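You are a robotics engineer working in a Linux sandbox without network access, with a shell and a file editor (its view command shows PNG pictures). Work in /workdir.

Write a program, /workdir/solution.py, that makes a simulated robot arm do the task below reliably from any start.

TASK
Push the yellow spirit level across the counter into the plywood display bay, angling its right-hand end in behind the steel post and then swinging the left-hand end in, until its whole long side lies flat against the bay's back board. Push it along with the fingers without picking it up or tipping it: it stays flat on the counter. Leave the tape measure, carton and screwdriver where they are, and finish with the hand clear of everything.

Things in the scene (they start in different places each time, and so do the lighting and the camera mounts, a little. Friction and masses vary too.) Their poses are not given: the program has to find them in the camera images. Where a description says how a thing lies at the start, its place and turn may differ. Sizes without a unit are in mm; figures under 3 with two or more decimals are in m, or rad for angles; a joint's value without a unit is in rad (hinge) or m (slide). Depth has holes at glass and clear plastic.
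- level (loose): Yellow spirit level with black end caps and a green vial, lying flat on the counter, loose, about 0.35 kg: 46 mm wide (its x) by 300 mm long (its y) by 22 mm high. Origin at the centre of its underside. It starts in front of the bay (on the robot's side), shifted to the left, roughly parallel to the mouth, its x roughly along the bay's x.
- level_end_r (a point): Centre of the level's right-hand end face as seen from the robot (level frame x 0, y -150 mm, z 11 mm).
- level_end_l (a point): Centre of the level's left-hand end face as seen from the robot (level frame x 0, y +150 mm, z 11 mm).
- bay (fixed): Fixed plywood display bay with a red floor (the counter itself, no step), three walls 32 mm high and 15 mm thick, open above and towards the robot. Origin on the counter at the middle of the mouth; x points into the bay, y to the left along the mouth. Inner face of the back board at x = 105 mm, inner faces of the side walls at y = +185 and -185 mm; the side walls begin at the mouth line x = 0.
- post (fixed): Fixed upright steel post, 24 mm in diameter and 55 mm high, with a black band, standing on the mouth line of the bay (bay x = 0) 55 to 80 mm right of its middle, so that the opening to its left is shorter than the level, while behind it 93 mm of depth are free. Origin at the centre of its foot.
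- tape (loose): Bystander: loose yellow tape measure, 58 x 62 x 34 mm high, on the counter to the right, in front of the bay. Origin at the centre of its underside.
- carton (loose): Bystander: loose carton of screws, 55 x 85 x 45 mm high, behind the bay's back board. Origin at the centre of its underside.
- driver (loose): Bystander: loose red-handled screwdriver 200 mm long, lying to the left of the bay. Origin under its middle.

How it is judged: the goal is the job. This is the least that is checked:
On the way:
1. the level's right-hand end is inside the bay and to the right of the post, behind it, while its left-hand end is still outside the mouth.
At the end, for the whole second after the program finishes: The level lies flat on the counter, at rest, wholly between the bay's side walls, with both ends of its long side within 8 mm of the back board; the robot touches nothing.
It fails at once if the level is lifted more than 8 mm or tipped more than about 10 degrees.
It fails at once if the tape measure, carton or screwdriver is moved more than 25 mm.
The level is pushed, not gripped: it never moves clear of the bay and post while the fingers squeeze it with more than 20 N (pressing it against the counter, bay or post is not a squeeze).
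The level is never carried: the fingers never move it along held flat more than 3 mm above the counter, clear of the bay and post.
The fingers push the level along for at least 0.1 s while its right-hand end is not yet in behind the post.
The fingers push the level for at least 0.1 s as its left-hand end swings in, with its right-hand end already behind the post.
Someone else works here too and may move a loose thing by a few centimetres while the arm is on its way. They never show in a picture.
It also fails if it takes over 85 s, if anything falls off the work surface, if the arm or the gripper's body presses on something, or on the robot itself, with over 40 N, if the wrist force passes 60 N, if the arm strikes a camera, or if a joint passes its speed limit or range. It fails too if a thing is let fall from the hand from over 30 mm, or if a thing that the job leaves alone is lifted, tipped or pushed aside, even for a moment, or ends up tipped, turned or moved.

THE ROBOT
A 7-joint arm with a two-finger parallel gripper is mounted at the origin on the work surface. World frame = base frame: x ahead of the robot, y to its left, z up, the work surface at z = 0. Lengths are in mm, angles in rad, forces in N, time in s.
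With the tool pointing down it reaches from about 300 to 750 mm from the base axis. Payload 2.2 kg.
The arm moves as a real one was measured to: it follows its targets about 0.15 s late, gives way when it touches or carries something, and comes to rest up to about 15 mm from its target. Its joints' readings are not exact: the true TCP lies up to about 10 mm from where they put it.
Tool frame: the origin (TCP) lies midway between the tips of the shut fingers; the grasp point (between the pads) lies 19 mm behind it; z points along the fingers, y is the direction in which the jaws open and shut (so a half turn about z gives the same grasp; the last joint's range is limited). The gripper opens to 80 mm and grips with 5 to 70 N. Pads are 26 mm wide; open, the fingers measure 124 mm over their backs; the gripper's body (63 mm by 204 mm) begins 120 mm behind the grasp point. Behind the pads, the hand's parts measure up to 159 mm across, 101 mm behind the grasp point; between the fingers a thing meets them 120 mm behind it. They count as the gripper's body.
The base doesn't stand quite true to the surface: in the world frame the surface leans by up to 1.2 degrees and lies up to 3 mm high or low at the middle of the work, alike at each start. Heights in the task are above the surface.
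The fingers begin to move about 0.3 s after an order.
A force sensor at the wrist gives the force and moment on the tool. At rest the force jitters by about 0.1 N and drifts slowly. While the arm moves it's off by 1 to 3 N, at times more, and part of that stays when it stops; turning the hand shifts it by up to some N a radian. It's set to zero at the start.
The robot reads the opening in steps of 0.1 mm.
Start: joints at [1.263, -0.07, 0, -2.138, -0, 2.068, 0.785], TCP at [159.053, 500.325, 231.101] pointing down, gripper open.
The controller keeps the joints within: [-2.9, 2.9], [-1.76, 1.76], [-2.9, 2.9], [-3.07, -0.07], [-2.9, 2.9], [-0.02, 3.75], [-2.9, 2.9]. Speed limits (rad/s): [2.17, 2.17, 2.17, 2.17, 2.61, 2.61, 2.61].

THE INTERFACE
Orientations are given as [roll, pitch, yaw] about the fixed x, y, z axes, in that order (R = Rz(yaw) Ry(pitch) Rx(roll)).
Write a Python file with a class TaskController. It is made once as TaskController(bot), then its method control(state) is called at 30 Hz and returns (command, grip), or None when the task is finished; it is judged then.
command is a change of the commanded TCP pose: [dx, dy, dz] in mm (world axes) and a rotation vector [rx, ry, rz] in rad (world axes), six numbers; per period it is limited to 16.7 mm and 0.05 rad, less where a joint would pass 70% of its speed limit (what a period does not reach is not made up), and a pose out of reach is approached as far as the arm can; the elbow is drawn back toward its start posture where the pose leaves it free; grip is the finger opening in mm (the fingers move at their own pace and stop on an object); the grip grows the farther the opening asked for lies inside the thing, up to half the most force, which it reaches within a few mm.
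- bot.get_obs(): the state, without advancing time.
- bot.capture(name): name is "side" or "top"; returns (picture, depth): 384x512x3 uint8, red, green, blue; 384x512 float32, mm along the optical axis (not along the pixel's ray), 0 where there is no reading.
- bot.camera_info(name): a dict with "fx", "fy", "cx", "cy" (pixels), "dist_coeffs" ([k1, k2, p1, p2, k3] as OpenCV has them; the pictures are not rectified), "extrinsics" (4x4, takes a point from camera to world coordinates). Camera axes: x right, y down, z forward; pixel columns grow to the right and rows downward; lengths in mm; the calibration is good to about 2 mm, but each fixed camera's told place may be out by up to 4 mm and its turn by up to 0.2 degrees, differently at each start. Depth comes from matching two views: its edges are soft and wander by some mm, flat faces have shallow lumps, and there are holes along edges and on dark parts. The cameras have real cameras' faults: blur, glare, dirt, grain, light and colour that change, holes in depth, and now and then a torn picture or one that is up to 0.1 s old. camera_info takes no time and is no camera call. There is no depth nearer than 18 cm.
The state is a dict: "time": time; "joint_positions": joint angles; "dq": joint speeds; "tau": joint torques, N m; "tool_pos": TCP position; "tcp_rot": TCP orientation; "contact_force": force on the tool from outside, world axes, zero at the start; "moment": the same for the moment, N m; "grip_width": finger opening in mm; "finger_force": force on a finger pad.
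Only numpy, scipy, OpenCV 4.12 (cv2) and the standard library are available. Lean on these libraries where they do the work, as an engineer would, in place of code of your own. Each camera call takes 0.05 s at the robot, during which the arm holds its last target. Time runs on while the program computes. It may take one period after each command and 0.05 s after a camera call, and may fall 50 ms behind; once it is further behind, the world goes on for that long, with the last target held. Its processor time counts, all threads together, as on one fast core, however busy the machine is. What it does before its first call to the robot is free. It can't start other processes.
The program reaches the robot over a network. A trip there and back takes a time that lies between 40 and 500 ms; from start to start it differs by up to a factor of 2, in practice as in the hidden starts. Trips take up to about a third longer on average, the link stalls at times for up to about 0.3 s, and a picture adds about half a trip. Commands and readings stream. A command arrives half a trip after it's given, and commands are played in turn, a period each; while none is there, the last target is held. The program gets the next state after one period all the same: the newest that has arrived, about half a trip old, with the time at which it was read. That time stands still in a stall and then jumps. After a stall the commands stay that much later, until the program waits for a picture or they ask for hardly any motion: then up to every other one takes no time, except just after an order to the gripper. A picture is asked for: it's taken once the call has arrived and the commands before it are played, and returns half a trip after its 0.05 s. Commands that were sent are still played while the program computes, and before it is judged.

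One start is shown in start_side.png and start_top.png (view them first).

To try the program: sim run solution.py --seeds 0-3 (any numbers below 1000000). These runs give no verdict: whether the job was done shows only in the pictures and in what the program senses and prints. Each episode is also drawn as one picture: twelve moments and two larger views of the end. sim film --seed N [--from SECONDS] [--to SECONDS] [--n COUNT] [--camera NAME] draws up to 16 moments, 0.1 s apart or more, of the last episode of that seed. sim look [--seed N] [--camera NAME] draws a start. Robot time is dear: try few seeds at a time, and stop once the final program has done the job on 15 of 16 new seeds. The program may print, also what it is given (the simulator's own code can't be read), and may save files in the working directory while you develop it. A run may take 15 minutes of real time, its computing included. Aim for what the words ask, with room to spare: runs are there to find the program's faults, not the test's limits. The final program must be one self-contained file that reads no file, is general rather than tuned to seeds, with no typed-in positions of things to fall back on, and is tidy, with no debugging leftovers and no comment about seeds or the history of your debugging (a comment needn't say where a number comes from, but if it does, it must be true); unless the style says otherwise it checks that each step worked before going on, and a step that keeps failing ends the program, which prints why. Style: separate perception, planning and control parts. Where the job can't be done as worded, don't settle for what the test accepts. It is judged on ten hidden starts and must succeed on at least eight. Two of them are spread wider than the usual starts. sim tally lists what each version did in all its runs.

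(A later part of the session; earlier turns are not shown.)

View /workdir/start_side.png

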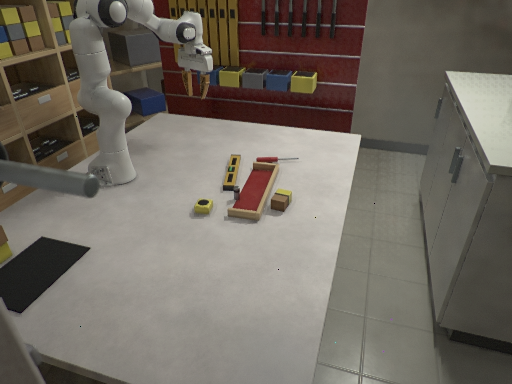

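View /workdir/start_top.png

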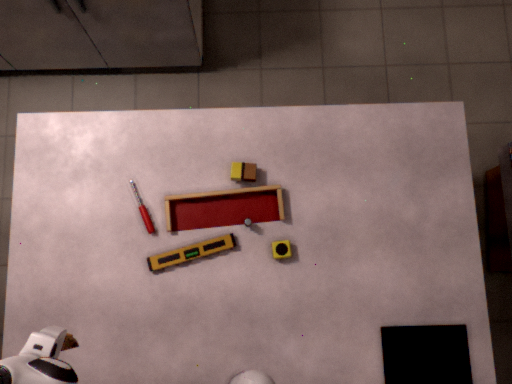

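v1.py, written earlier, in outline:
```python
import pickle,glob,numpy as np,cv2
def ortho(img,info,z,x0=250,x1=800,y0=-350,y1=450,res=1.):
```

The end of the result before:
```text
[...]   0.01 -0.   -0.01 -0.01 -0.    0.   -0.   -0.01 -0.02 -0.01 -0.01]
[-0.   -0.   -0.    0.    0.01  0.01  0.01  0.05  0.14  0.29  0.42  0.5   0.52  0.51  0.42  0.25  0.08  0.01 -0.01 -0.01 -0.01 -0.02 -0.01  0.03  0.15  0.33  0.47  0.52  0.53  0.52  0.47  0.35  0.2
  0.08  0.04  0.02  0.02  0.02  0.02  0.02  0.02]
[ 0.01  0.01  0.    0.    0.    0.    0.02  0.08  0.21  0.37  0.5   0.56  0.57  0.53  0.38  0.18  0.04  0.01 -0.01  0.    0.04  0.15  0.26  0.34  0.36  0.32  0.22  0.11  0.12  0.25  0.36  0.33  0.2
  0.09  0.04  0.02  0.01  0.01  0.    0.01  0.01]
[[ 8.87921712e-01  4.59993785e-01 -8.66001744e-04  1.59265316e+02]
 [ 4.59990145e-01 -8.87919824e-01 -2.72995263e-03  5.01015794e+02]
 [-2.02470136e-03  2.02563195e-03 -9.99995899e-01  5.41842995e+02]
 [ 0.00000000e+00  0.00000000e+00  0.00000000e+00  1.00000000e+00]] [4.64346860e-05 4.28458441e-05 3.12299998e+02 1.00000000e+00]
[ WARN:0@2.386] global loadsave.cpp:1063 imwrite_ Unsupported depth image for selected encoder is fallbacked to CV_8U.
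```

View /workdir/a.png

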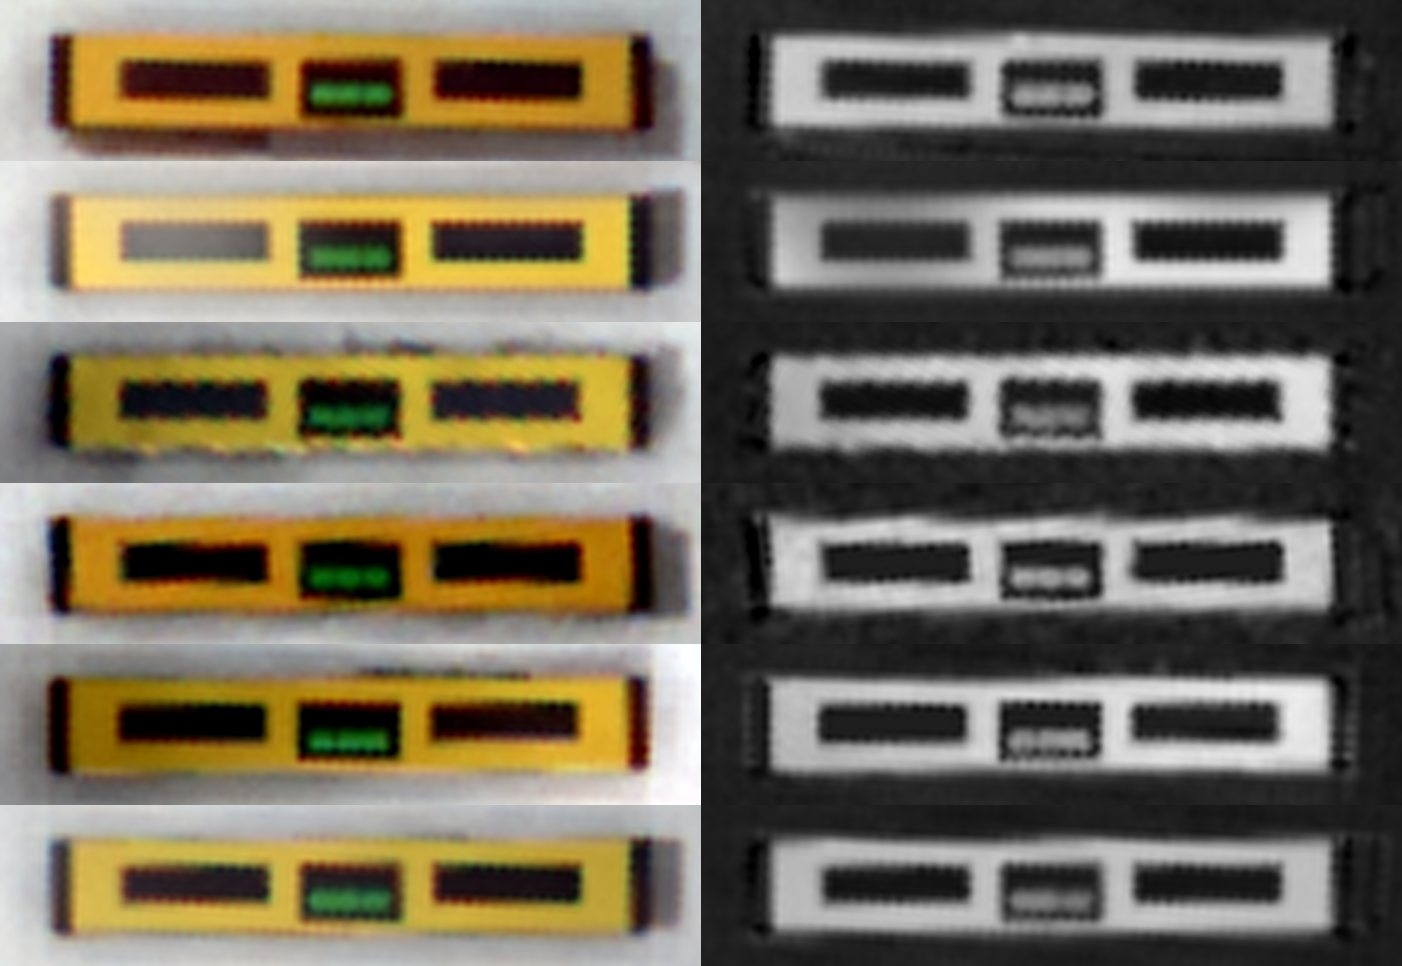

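```bash
cd /workdir; cat > p_head.py <<'E'
"""Push a spirit level into a display bay, in behind the post on the bay's mouth.

Perception  finds the bay, the post and the level in the overhead camera.
Planning    picks the next push from where the level lies, in the bay's frame.
Control     moves the arm, carries out the pushes and looks again after each.

Units are mm, rad, N and s.  A planar pose is an array (x, y, yaw).
"""
from collections import deque
from dataclasses import dataclass

import cv2
import numpy as np
from scipy import ndimage, optimize
from scipy.spatial.transform import Rotation

cv2.setNumThreads(1)

LEVEL_HALF_W, LEVEL_HALF_L, LEVEL_H = 23.0, 150.0, 22.0
BAY_DEPTH, BAY_HALF_W, WALL_T, WALL_H = 105.0, 185.0, 15.0, 32.0
POST_R, POST_H, POST_Y_RANGE = 12.0, 55.0, (-80.0, -55.0)


class StepFailed(Exception):
    """A step cannot be completed; the message says why."""


def rot2(angle):
    c, s = np.cos(angle), np.sin(angle)
    return np.array([[c, -s], [s, c]])


def to_parent(pose, points):
    """Points given in the frame `pose`, expressed in its parent frame."""
    return np.asarray(points, float) @ rot2(pose[2]).T + pose[:2]


def to_local(pose, points):
    """Points given in the parent frame, expressed in the frame `pose`."""
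    return (np.asarray(points, float) - pose[:2]) @ rot2(pose[2])


def pose_in(frame, pose):
    return np.append(to_local(frame, pose[:2]), pose[2] - frame[2])


E
cat > p_perc.py <<'E'
# ----------------------------------------------------------------------------
# Perception
# ----------------------------------------------------------------------------

class Pattern:
    """A flat, blurred pattern that an object shows in one colour channel.

    `patches` are (x0, x1, y0, y1, value) rectangles in the object's frame,
    painted in order; the pattern lies `height` above the counter.
    """
    MARGIN, BLUR, STEP = 9, 2.5, 3

    def __init__(self, channel, height, patches):
        self.channel, self.height = channel, height
        box = np.array(patches)
        xs = np.arange(box[:, 0].min() - self.MARGIN, box[:, 1].max() + self.MARGIN) + 0.5
        ys = np.arange(box[:, 2].min() - self.MARGIN, box[:, 3].max() + self.MARGIN) + 0.5
        x, y = np.meshgrid(xs, ys, indexing="ij")
        paint = np.zeros(x.shape)
        for x0, x1, y0, y1, value in patches:
            paint[(x > x0) & (x < x1) & (y > y0) & (y < y1)] = value
        paint = ndimage.gaussian_filter(paint, self.BLUR)
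        pick = np.s_[1::self.STEP, 1::self.STEP]
        self.grid = paint[pick].astype(np.float32)
        self.points = np.stack([x[pick].ravel(), y[pick].ravel()], axis=1)
        self.values = self.grid.ravel().astype(float)
        self.middle = self.points.mean(axis=0)


LEVEL_TOP = Pattern("yellow", LEVEL_H, [
    (-LEVEL_HALF_W - 1, LEVEL_HALF_W, -140, 140, 1.0),   # body between the end caps
    (-9.5, 9.5, 41, 115, 0.0), (-9.5, 9.5, -115, -41, 0.0),   # dark strips
    (-16, 10, -25, 25, 0.0), (-11, -2, -20, 20, 0.65)])   # window and vial
BAY_FLOOR = Pattern("red", 0.0, [(0, BAY_DEPTH, -BAY_HALF_W, BAY_HALF_W, 1.0)])
BAY_WALLS = Pattern("yellow", WALL_H, [
    (0, BAY_DEPTH + WALL_T, -BAY_HALF_W - WALL_T, BAY_HALF_W + WALL_T, 1.0),
    (-1, BAY_DEPTH, -BAY_HALF_W, BAY_HALF_W, 0.0)])


@dataclass
class Frame:
    """One picture as per-pixel maps: colour channels, height and what is hidden."""
    channels: dict
    height: np.ndarray
    hidden: np.ndarray


class Camera:
    """The overhead camera and the counter plane as that camera sees it."""
    WORK_X, WORK_Y = (250.0, 950.0), (-550.0, 550.0)

    def __init__(self, bot, name):
        self.bot, self.name = bot, name
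        info = bot.camera_info(name)
        self.matrix = np.array([[info["fx"], 0, info["cx"]], [0, info["fy"], info["cy"]], [0, 0, 1]])
        self.distortion = np.asarray(info["dist_coeffs"], float)
        extrinsics = np.asarray(info["extrinsics"], float)
        self.axes, self.origin = extrinsics[:3, :3], extrinsics[:3, 3]
        self.rays = self.plane = self.counter = None

    def counter_z(self, xy):
        return np.asarray(xy) @ self.plane[:2] + self.plane[2]

    def cloud(self, depth):
        return self.origin + self.rays * depth[..., None]

    def pixels(self, xy, height):
        """Pixel (column, row) of points that lie `height` above the counter."""
        local = (np.column_stack([xy, self.counter_z(xy) + height]) - self.origin) @ self.axes
        x, y = local[:, 0] / local[:, 2], local[:, 1] / local[:, 2]
        k1, k2, p1, p2, k3 = self.distortion
        r2 = x * x + y * y
        radial = 1 + r2 * (k1 + r2 * (k2 + r2 * k3))
        u = x * radial + 2 * p1 * x * y + p2 * (r2 + 2 * x * x)
        v = y * radial + p1 * (r2 + 2 * y * y) + 2 * p2 * x * y
        return np.column_stack([u, v, np.ones_like(u)]) @ self.matrix[:2].T

    def sample(self, image, xy, height):
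        return ndimage.map_coordinates(image, self.pixels(xy, height).T[::-1], order=1, mode="nearest")

    def snap(self, count=1):
        """A Frame from the per-pixel median of `count` pictures."""
        shots = [self.bot.capture(self.name) for _ in range(count)]
        picture, depth = (np.median(part, axis=0) if count > 1 else part[0] for part in zip(*shots))
        if self.plane is None:
            self._fit_counter(depth)
        points = self.cloud(depth)
        height = np.where(depth > 0, points[..., 2] - self.counter_z(points[..., :2]), 0.0)
        bare = self.counter & (depth > 0) & (np.abs(height) < 8)
        red, green, blue = cv2.split((picture / np.median(picture[bare][::7], axis=0)).astype(np.float32))
        redness = np.clip((red - 2 * green + blue) / (red + green + blue + 0.15), 0, None)
        tall = cv2.morphologyEx((height > 46).astype(np.uint8), cv2.MORPH_OPEN, np.ones((2, 2)))
        hidden = cv2.dilate(tall, np.ones((7, 7))).astype(np.float32)
        return Frame({"yellow": green - blue, "red": redness}, height.astype(np.float32), hidden)

    def _fit_counter(self, depth):
        rows, cols = np.indices(depth.shape, dtype=np.float32)
        flat = cv2.undistortPoints(np.dstack([cols, rows]).reshape(-1, 1, 2), self.matrix, self.distortion)
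        self.rays = np.dstack([flat.reshape(*depth.shape, 2), np.ones(depth.shape)]) @ self.axes.T
        x, y, z = np.moveaxis(self.cloud(depth), 2, 0)
        self.counter = ((depth > 0) & (np.abs(z) < 30) & (x > self.WORK_X[0]) & (x < self.WORK_X[1])
                        & (y > self.WORK_Y[0]) & (y < self.WORK_Y[1]))
        if self.counter.sum() < 5000:
            raise StepFailed("the counter is not in view")
        x, y, z = (v[self.counter][::9] for v in (x, y, z))
        self.plane = optimize.least_squares(lambda p: p[0] * x + p[1] * y + p[2] - z, np.zeros(3),
                                            loss="cauchy", f_scale=5.0, x_scale="jac").x


class Perception:
    """Finds the bay, the post and the level by fitting their patterns to pictures."""
    MIN_MATCH, MIN_SEEN = 0.75, 0.2

    def __init__(self, bot):
        self.camera = Camera(bot, "top")
        self.bay = self.post_y = None

    def survey(self):
        """Locate the fixed things; return the level's pose in the bay's frame."""
        for _ in range(3):
            frame = self.camera.snap(3)
            start = self._search(frame, BAY_FLOOR, np.radians(np.arange(-48, 49, 4)))
            self.bay, match, _ = self._fit(frame, [BAY_FLOOR, BAY_WALLS], start)
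            self.post_y = self._find_post(frame)
            level = self._find_level(frame, None)
            if match > 0.6 and self.post_y is not None and level is not None:
                return level
        raise StepFailed("the bay, the post and the level were not all found")

    def level(self, expected):
        """The level's pose in the bay's frame from a new picture; None if not seen well."""
        return self._find_level(self.camera.snap(), expected)

    def _find_level(self, frame, expected):
        if expected is not None:
            start = np.append(to_parent(self.bay, expected[:2]), self.bay[2] + expected[2])
            pose, match, seen = self._fit(frame, [LEVEL_TOP], start)
            if match > 0.85 and seen > self.MIN_SEEN:
                return pose_in(self.bay, pose)
        start = self._search(frame, LEVEL_TOP, self.bay[2] + np.radians(np.arange(-39, 55, 3)))
        pose, match, seen = self._fit(frame, [LEVEL_TOP], start)
        return pose_in(self.bay, pose) if match > self.MIN_MATCH and seen > self.MIN_SEEN else None

    def _find_post(self, frame):
        """The post's y in the bay's frame: the middle of the tall spot on the mouth line."""
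        spots = np.mgrid[-24:25:2, POST_Y_RANGE[0] - 36:POST_Y_RANGE[1] + 37:2].reshape(2, -1).T
        height = self.camera.sample(frame.height, to_parent(self.bay, spots), POST_H)
        weight = np.clip(height - 32, 0, 10)
        if np.count_nonzero(weight) < 15:
            return None
        return float(np.average(spots[:, 1], weights=weight))

    def _search(self, frame, pattern, yaws):
        """Coarse pose: the best correlation over the whole work area and the given yaws."""
        camera, cell = self.camera, 2 * Pattern.STEP
        corner = np.array([camera.WORK_X[0], camera.WORK_Y[0]])
        cells = np.mgrid[slice(*camera.WORK_X, cell), slice(*camera.WORK_Y, cell)]
        image = cv2.GaussianBlur(frame.channels[pattern.channel] * (1 - frame.hidden), (0, 0), 0.8)
        plan = camera.sample(image, cells.reshape(2, -1).T, pattern.height).reshape(cells.shape[1:])
        small = cv2.resize(pattern.grid - pattern.grid.mean(), None, fx=0.5, fy=0.5, interpolation=cv2.INTER_AREA)
        size = max(small.shape) // 2 * 2 + 5
        best_score, best = -np.inf, None
        for yaw in yaws:
            back = rot2(-yaw)
            offset = (np.array(small.shape) - 1) / 2 - back @ np.full(2, size // 2)
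            kernel = ndimage.affine_transform(small, back, offset, (size, size), order=1)
            score = cv2.filter2D(plan, -1, kernel, borderType=cv2.BORDER_CONSTANT)
            peak = np.array(np.unravel_index(score.argmax(), score.shape))
            if score.max() > best_score:
                best_score = score.max()
                best = np.append(corner + cell * peak - rot2(yaw) @ pattern.middle, yaw)
        return best

    def _fit(self, frame, patterns, pose):
        """Refine a pose; also return the worst correlation and the share of the patterns seen."""
        camera = self.camera

        def observed(pattern, keep, at):
            values = camera.sample(frame.channels[pattern.channel], to_parent(at, pattern.points[keep]),
                                   pattern.height)
            return (values - values.mean()) / (values.std() + 1e-6)

        for _ in range(2):
            keeps = [camera.sample(frame.hidden, to_parent(pose, p.points), p.height) < 0.1 for p in patterns]
            seen = min(keep.mean() for keep in keeps)
            if seen < 0.05:
                return pose, 0.0, seen
            wanted = [(p.values[k] - p.values[k].mean()) / (p.values[k].std() + 1e-6)
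                      for p, k in zip(patterns, keeps)]

            def residual(change):
                return np.concatenate([observed(p, k, pose + change) - w
                                       for p, k, w in zip(patterns, keeps, wanted)])

            pose = pose + optimize.least_squares(residual, np.zeros(3), x_scale=[3.0, 3.0, 0.03], loss="soft_l1",
                                                 f_scale=0.5, ftol=1e-4, max_nfev=15).x
        match = min(np.mean(observed(p, k, pose) * w) for p, k, w in zip(patterns, keeps, wanted))
        return pose, match, seen


E
cat p_head.py p_perc.py > perc.py
cat > t1.py <<'E'
import pickle,glob,numpy as np,cv2,time
from perc import *
from v1 import ortho
np.set_printoptions(precision=2,suppress=True,linewidth=200)
class Bot:
    def __init__(s,d): s.d=d;s.i=0
    def camera_info(s,n): return s.d[n+'_info']
    def capture(s,n): s.i+=1; return s.d[n][s.i%len(s.d[n])]
out=[]
for f in sorted(glob.glob('data/g_*')):
    d=pickle.load(open(f,'rb')); p=Perception(Bot(d))
    of=p._fit
    def ff(*a):
        r=of(*a); print('    fit',a[2],r); return r
    p._fit=ff
    t=time.process_time(); l=p.survey(); print(p.bay,p.post_y,l,to_parent(l,[0,150]),time.process_time()-t)
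    p._fit=of
    for i in range(4):
        t=time.process_time(); print(p.level(l+[3,3,.02])*[1,1,57.3],time.process_time()-t)
    im=cv2.resize(d['top'][0][0][...,::-1],None,fx=5,fy=5,interpolation=cv2.INTER_CUBIC)
    def poly(P,h,c):
        px=(p.camera.pixels(to_parent(p.bay,P),h)+.5)*5-.5; cv2.polylines(im,[np.round(px*8).astype('i4')],True,c,1,cv2.LINE_AA,3); return px
    px=poly([[0,185],[105,185],[105,-185],[0,-185]],0,(0,255,0))
    poly([[0,185],[105,185],[105,-185],[0,-185],[0,-200],[120,-200],[120,200],[0,200]],32,(255,0,0))
    poly(to_parent(l,[[23,150],[23,-150],[-23,-150],[-23,150]]),22,(255,0,0))
    a=np.linspace(0,6.28,20); poly(np.c_[12*np.cos(a),p.post_y+12*np.sin(a)],55,(0,255,255))
    c=px.mean(0).astype(int); out.append(im[c[1]-200:c[1]+330,c[0]-520:c[0]+340])
cv2.imwrite('a.png',np.vstack([np.hstack(out[i:i+2]) for i in (0,2,4)]))
E
python3 t1.py
```

View /workdir/a.png

```text
    fit [ 593.5 -165.5    0. ] (array([ 594.62, -164.91,    0.04]), np.float64(0.7487432018424418), np.float64(0.9769332577046701))
    fit [507.98  -9.5    0.04] (array([506.1 ,  -9.47,   0.06]), np.float64(0.9521519242209872), np.float64(1.0))
[ 594.62 -164.91    0.04] -63.09847649507065 [-82.6  158.67   0.03] [-86.41 308.62] 1.7575449969999999
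[-82.24 160.92   1.44] 0.10430760900000013
[-82.12 160.87   1.33] 0.06509618799999961
[-82.14 160.92   1.48] 0.07429980899999977
[-82.22 160.98   1.27] 0.061124232000000056
    fit [570.75 -28.6   -0.21] (array([570.88, -27.6 ,  -0.2 ]), np.float64(0.5808927064038781), np.float64(0.9822272641331065))
    fit [526.   140.5    0.01] (array([525.83, 139.3 ,  -0.01]), np.float64(0.9339320326138957), np.float64(1.0))
    fit [570.75 -28.6   -0.21] (array([570.78, -28.  ,  -0.2 ]), np.float64(0.5818480147111441), np.float64(0.9824163357912649))
    fit [526.   140.5    0.01] (array([525.9 , 139.33,  -0.01]), np.float64(0.9322798294027371), np.float64(1.0))
    fit [570.75 -28.6   -0.21] (array([570.87, -28.08,  -0.21]), np.float64(0.5810178107684508), np.float64(0.9820381924749481))
    fit [526.  140.5   0. ] (array([525.77, 138.99,  -0.  ]), np.float64(0.937689197693938), np.float64(1.0))
Traceback (most recent call last):
  File "/workdir/t1.py", line 16, in <module>
    t=time.process_time(); l=p.survey(); print(p.bay,p.post_y,l,to_parent(l,[0,150]),time.process_time()-t)
                             ~~~~~~~~^^
  File "/workdir/perc.py", line 174, in survey
    raise StepFailed("the bay, the post and the level were not all found")
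perc.StepFailed: the bay, the post and the level were not all found
```

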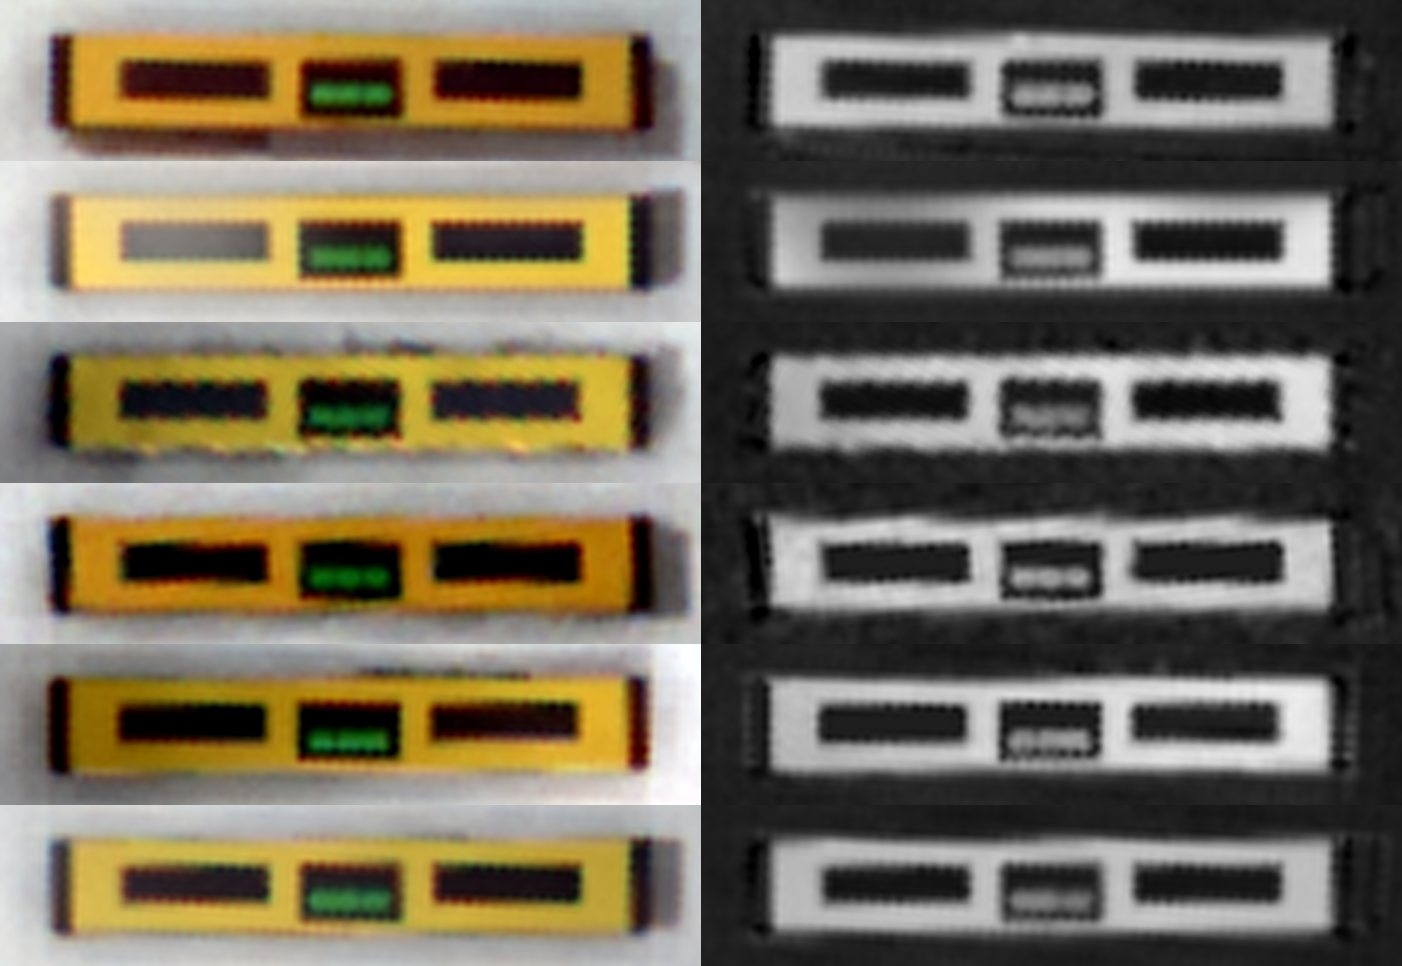

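```bash
cd /workdir; cat > t2.py <<'E'
import pickle,glob,numpy as np,cv2,time
from perc import *
from v1 import ortho
out=[]
for f in sorted(glob.glob('data/g_*')):
    d=pickle.load(open(f,'rb'))
    im=np.median([t[0] for t in d['top'][:3]],0).astype('f4')
    o=ortho(im,d['top_info'],10,res=1.5,x0=500,x1=880,y0=-430,y1=350)
    o=o/np.median(o.reshape(-1,3),0); r,g,b=cv2.split(o)
    out.append(np.hstack([(g-b)*500+40,(r-2*g+b)*300+60,(r-2*g+b)/(r+g+b+.15)*250+60]))
cv2.imwrite('a.png',np.clip(np.vstack(out),0,255).astype('u1'))
E
python3 t2.py
```

View /workdir/a.png

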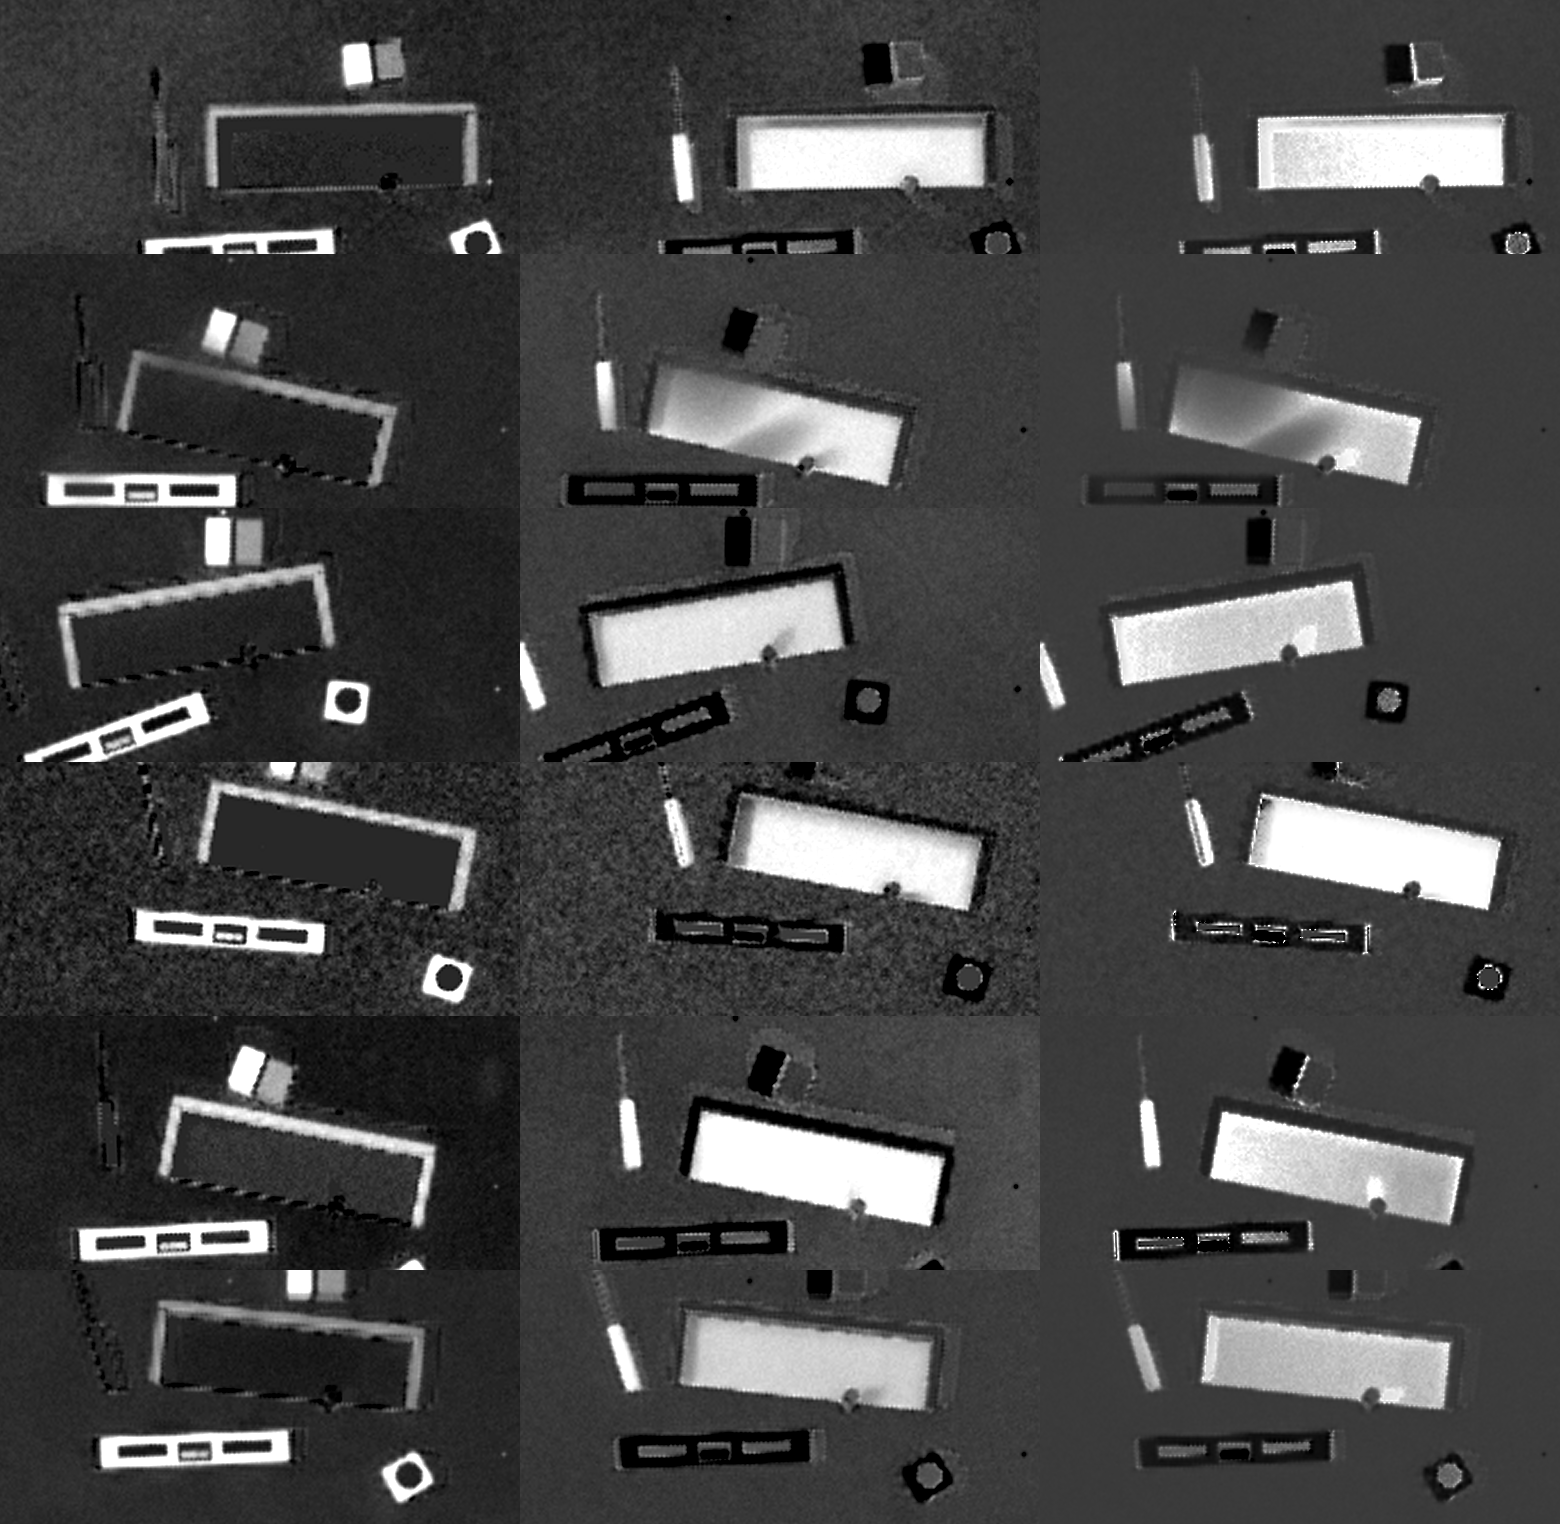

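```bash
cd /workdir; python3 - <<'E'
s=open('p_perc.py').read()
s=s.replace('''    painted in order; the pattern lies `height` above the counter.
    """
    MARGIN, BLUR, STEP = 9, 2.5, 3

    def __init__(self, channel, height, patches):
        self.channel, self.height = channel, height
        box = np.array(patches)
        xs = np.arange(box[:, 0].min() - self.MARGIN, box[:, 1].max() + self.MARGIN) + 0.5
        ys = np.arange(box[:, 2].min() - self.MARGIN, box[:, 3].max() + self.MARGIN) + 0.5
        x, y = np.meshgrid(xs, ys, indexing="ij")
''','''    painted in order within the rectangle `bounds`, `height` above the counter.
    """
    BLUR, STEP = 2.5, 3

    def __init__(self, channel, height, bounds, patches):
        self.channel, self.height = channel, height
        x, y = np.mgrid[bounds[0]:bounds[1], bounds[2]:bounds[3]] + 0.5
''')
s=s.replace('Pattern("yellow", LEVEL_H, [','Pattern("yellow", LEVEL_H, (-30, 30, -150, 150), [')
s=s.replace('''BAY_FLOOR = Pattern("red", 0.0, [(0, BAY_DEPTH, -BAY_HALF_W, BAY_HALF_W, 1.0)])
BAY_WALLS = Pattern("yellow", WALL_H, [''','''RED_FLOOR = [(0, BAY_DEPTH, -BAY_HALF_W, BAY_HALF_W, 1.0)]
BAY_FLOOR = Pattern("red", 0.0, (-15, 120, -201, 201), RED_FLOOR)
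BAY_MOUTH = Pattern("red", 0.0, (-12, 12, -171, 171), RED_FLOOR)
BAY_WALLS = Pattern("yellow", WALL_H, (-9, 129, -210, 210), [''')
s=s.replace('[BAY_FLOOR, BAY_WALLS]','[BAY_MOUTH, BAY_WALLS]')
s=s.replace("        redness = np.clip((red - 2 * green + blue) / (red + green + blue + 0.15), 0, None)\n","        redness = np.clip(red - 2 * green + blue, 0, None)\n")
s=s.replace('''        return ndimage.map_coordinates(image, self.pixels(xy, height).T[::-1], order=1, mode="nearest")''','''        return ndimage.map_coordinates(image, self.pixels(xy, height).T[::-1], float, order=1, mode="nearest")''')
s=s.replace("score = cv2.filter2D(plan, -1","score = cv2.filter2D(plan.astype(np.float32), -1")
open('p_perc.py','w').write(s)
E
cat p_head.py p_perc.py > perc.py; python3 t1.py
```

View /workdir/a.png

```text
    fit [ 593.5 -160.     0. ] (array([ 597.87, -159.92,    0.01]), np.float64(0.946508220239565), np.float64(0.9155701754385965))
    fit [508.   -10.     0.07] (array([504.95,  -8.81,   0.06]), np.float64(0.9718196431580985), np.float64(1.0))
[ 597.87 -159.92    0.01] -68.10898642092805 [-90.78 152.4    0.05] [-97.87 302.23] 0.28886689600000004
[-90.79 152.37   2.68] 0.02782202899999997
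[-90.79 152.38   2.72] 0.03167537599999992
[-90.77 152.35   2.72] 0.02504052000000012
[-90.77 152.42   2.71] 0.03271993200000001
    fit [570.65 -23.08  -0.21] (array([572.46, -21.02,  -0.22]), np.float64(0.8993122517306645), np.float64(0.9221491228070176))
    fit [526.   140.    -0.01] (array([525.52, 137.38,  -0.  ]), np.float64(0.9437611640472332), np.float64(1.0))
[572.46 -21.02  -0.22] -58.30697077122141 [-79.79 144.66   0.21] [-111.47  291.27] 0.33492786799999985
[-79.8  144.67  12.19] 0.03599324500000001
[-79.79 144.68  12.19] 0.03579528999999981
[-79.82 144.67  12.2 ] 0.042624004000000104
[-79.8  144.67  12.2 ] 0.03826533599999982
    fit [642.01  48.69   0.14] (array([641.44,  46.13,   0.16]), np.float64(0.9206028003569651), np.float64(0.9232456140350878))
    fit [532.   176.     0.37] (array([534.41, 174.77,   0.35]), np.float64(0.9709927233069312), np.float64(1.0))
[641.44  46.13   0.16] -68.10835795913455 [-85.12 144.08   0.19] [-112.86  291.49] 0.26559555899999987
[-85.11 144.07  10.65] 0.0431599450000002
[-85.12 144.05  10.66] 0.04562497199999971
[-85.12 144.08  10.66] 0.04610400799999992
[-85.12 144.09  10.65] 0.040836976000000025
    fit [ 690.01 -146.69   -0.14] (array([ 691.05, -141.05,   -0.19]), np.float64(0.9175793209412051), np.float64(0.9375))
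    fit [622.     8.    -0.08] (array([623.79,   5.41,  -0.07]), np.float64(0.9622910432296199), np.float64(1.0))
[ 691.05 -141.05   -0.19] -60.58199573353569 [-93.12 131.55   0.11] [-110.26  280.57] 0.3727389940000001
[-93.04 131.52   6.6 ] 0.03653765199999981
[-93.06 131.48   6.58] 0.03795495799999982
[-93.11 131.47   6.58] 0.04452571099999991
[-93.1  131.61   6.54] 0.042211721999999785
    fit [600.65 -83.08  -0.21] (array([601.91, -83.41,  -0.19]), np.float64(0.8940979645276617), np.float64(1.0))
    fit [544.    92.     0.07] (array([543.92,  90.38,   0.05]), np.float64(0.9661825123947576), np.float64(1.0))
[601.91 -83.41  -0.19] -69.11698778464657 [-90.26 159.42   0.24] [-126.33  305.02] 0.3333766200000001
[-90.28 159.44  13.93] 0.03632553999999999
[-90.25 159.39  13.94] 0.03618415899999983
[-90.29 159.44  13.91] 0.03018264699999973
[-90.27 159.42  13.92] 0.03632708700000009
    fit [689.63 -78.34  -0.07] (array([691.44, -72.91,  -0.11]), np.float64(0.9162927567549761), np.float64(0.9002192982456141))
    fit [610.    56.     0.05] (array([611.65,  58.44,   0.04]), np.float64(0.9801375029991248), np.float64(1.0))
[691.44 -72.91  -0.11] -71.13236023735425 [-93.52 121.95   0.15] [-115.32  270.36] 0.33081762800000014
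[-93.52 121.95   8.35] 0.03807808600000051
[-93.52 121.95   8.36] 0.039731249999999996
[-93.52 121.95   8.36] 0.04435236499999995
[-93.51 121.96   8.36] 0.04600740200000075
```

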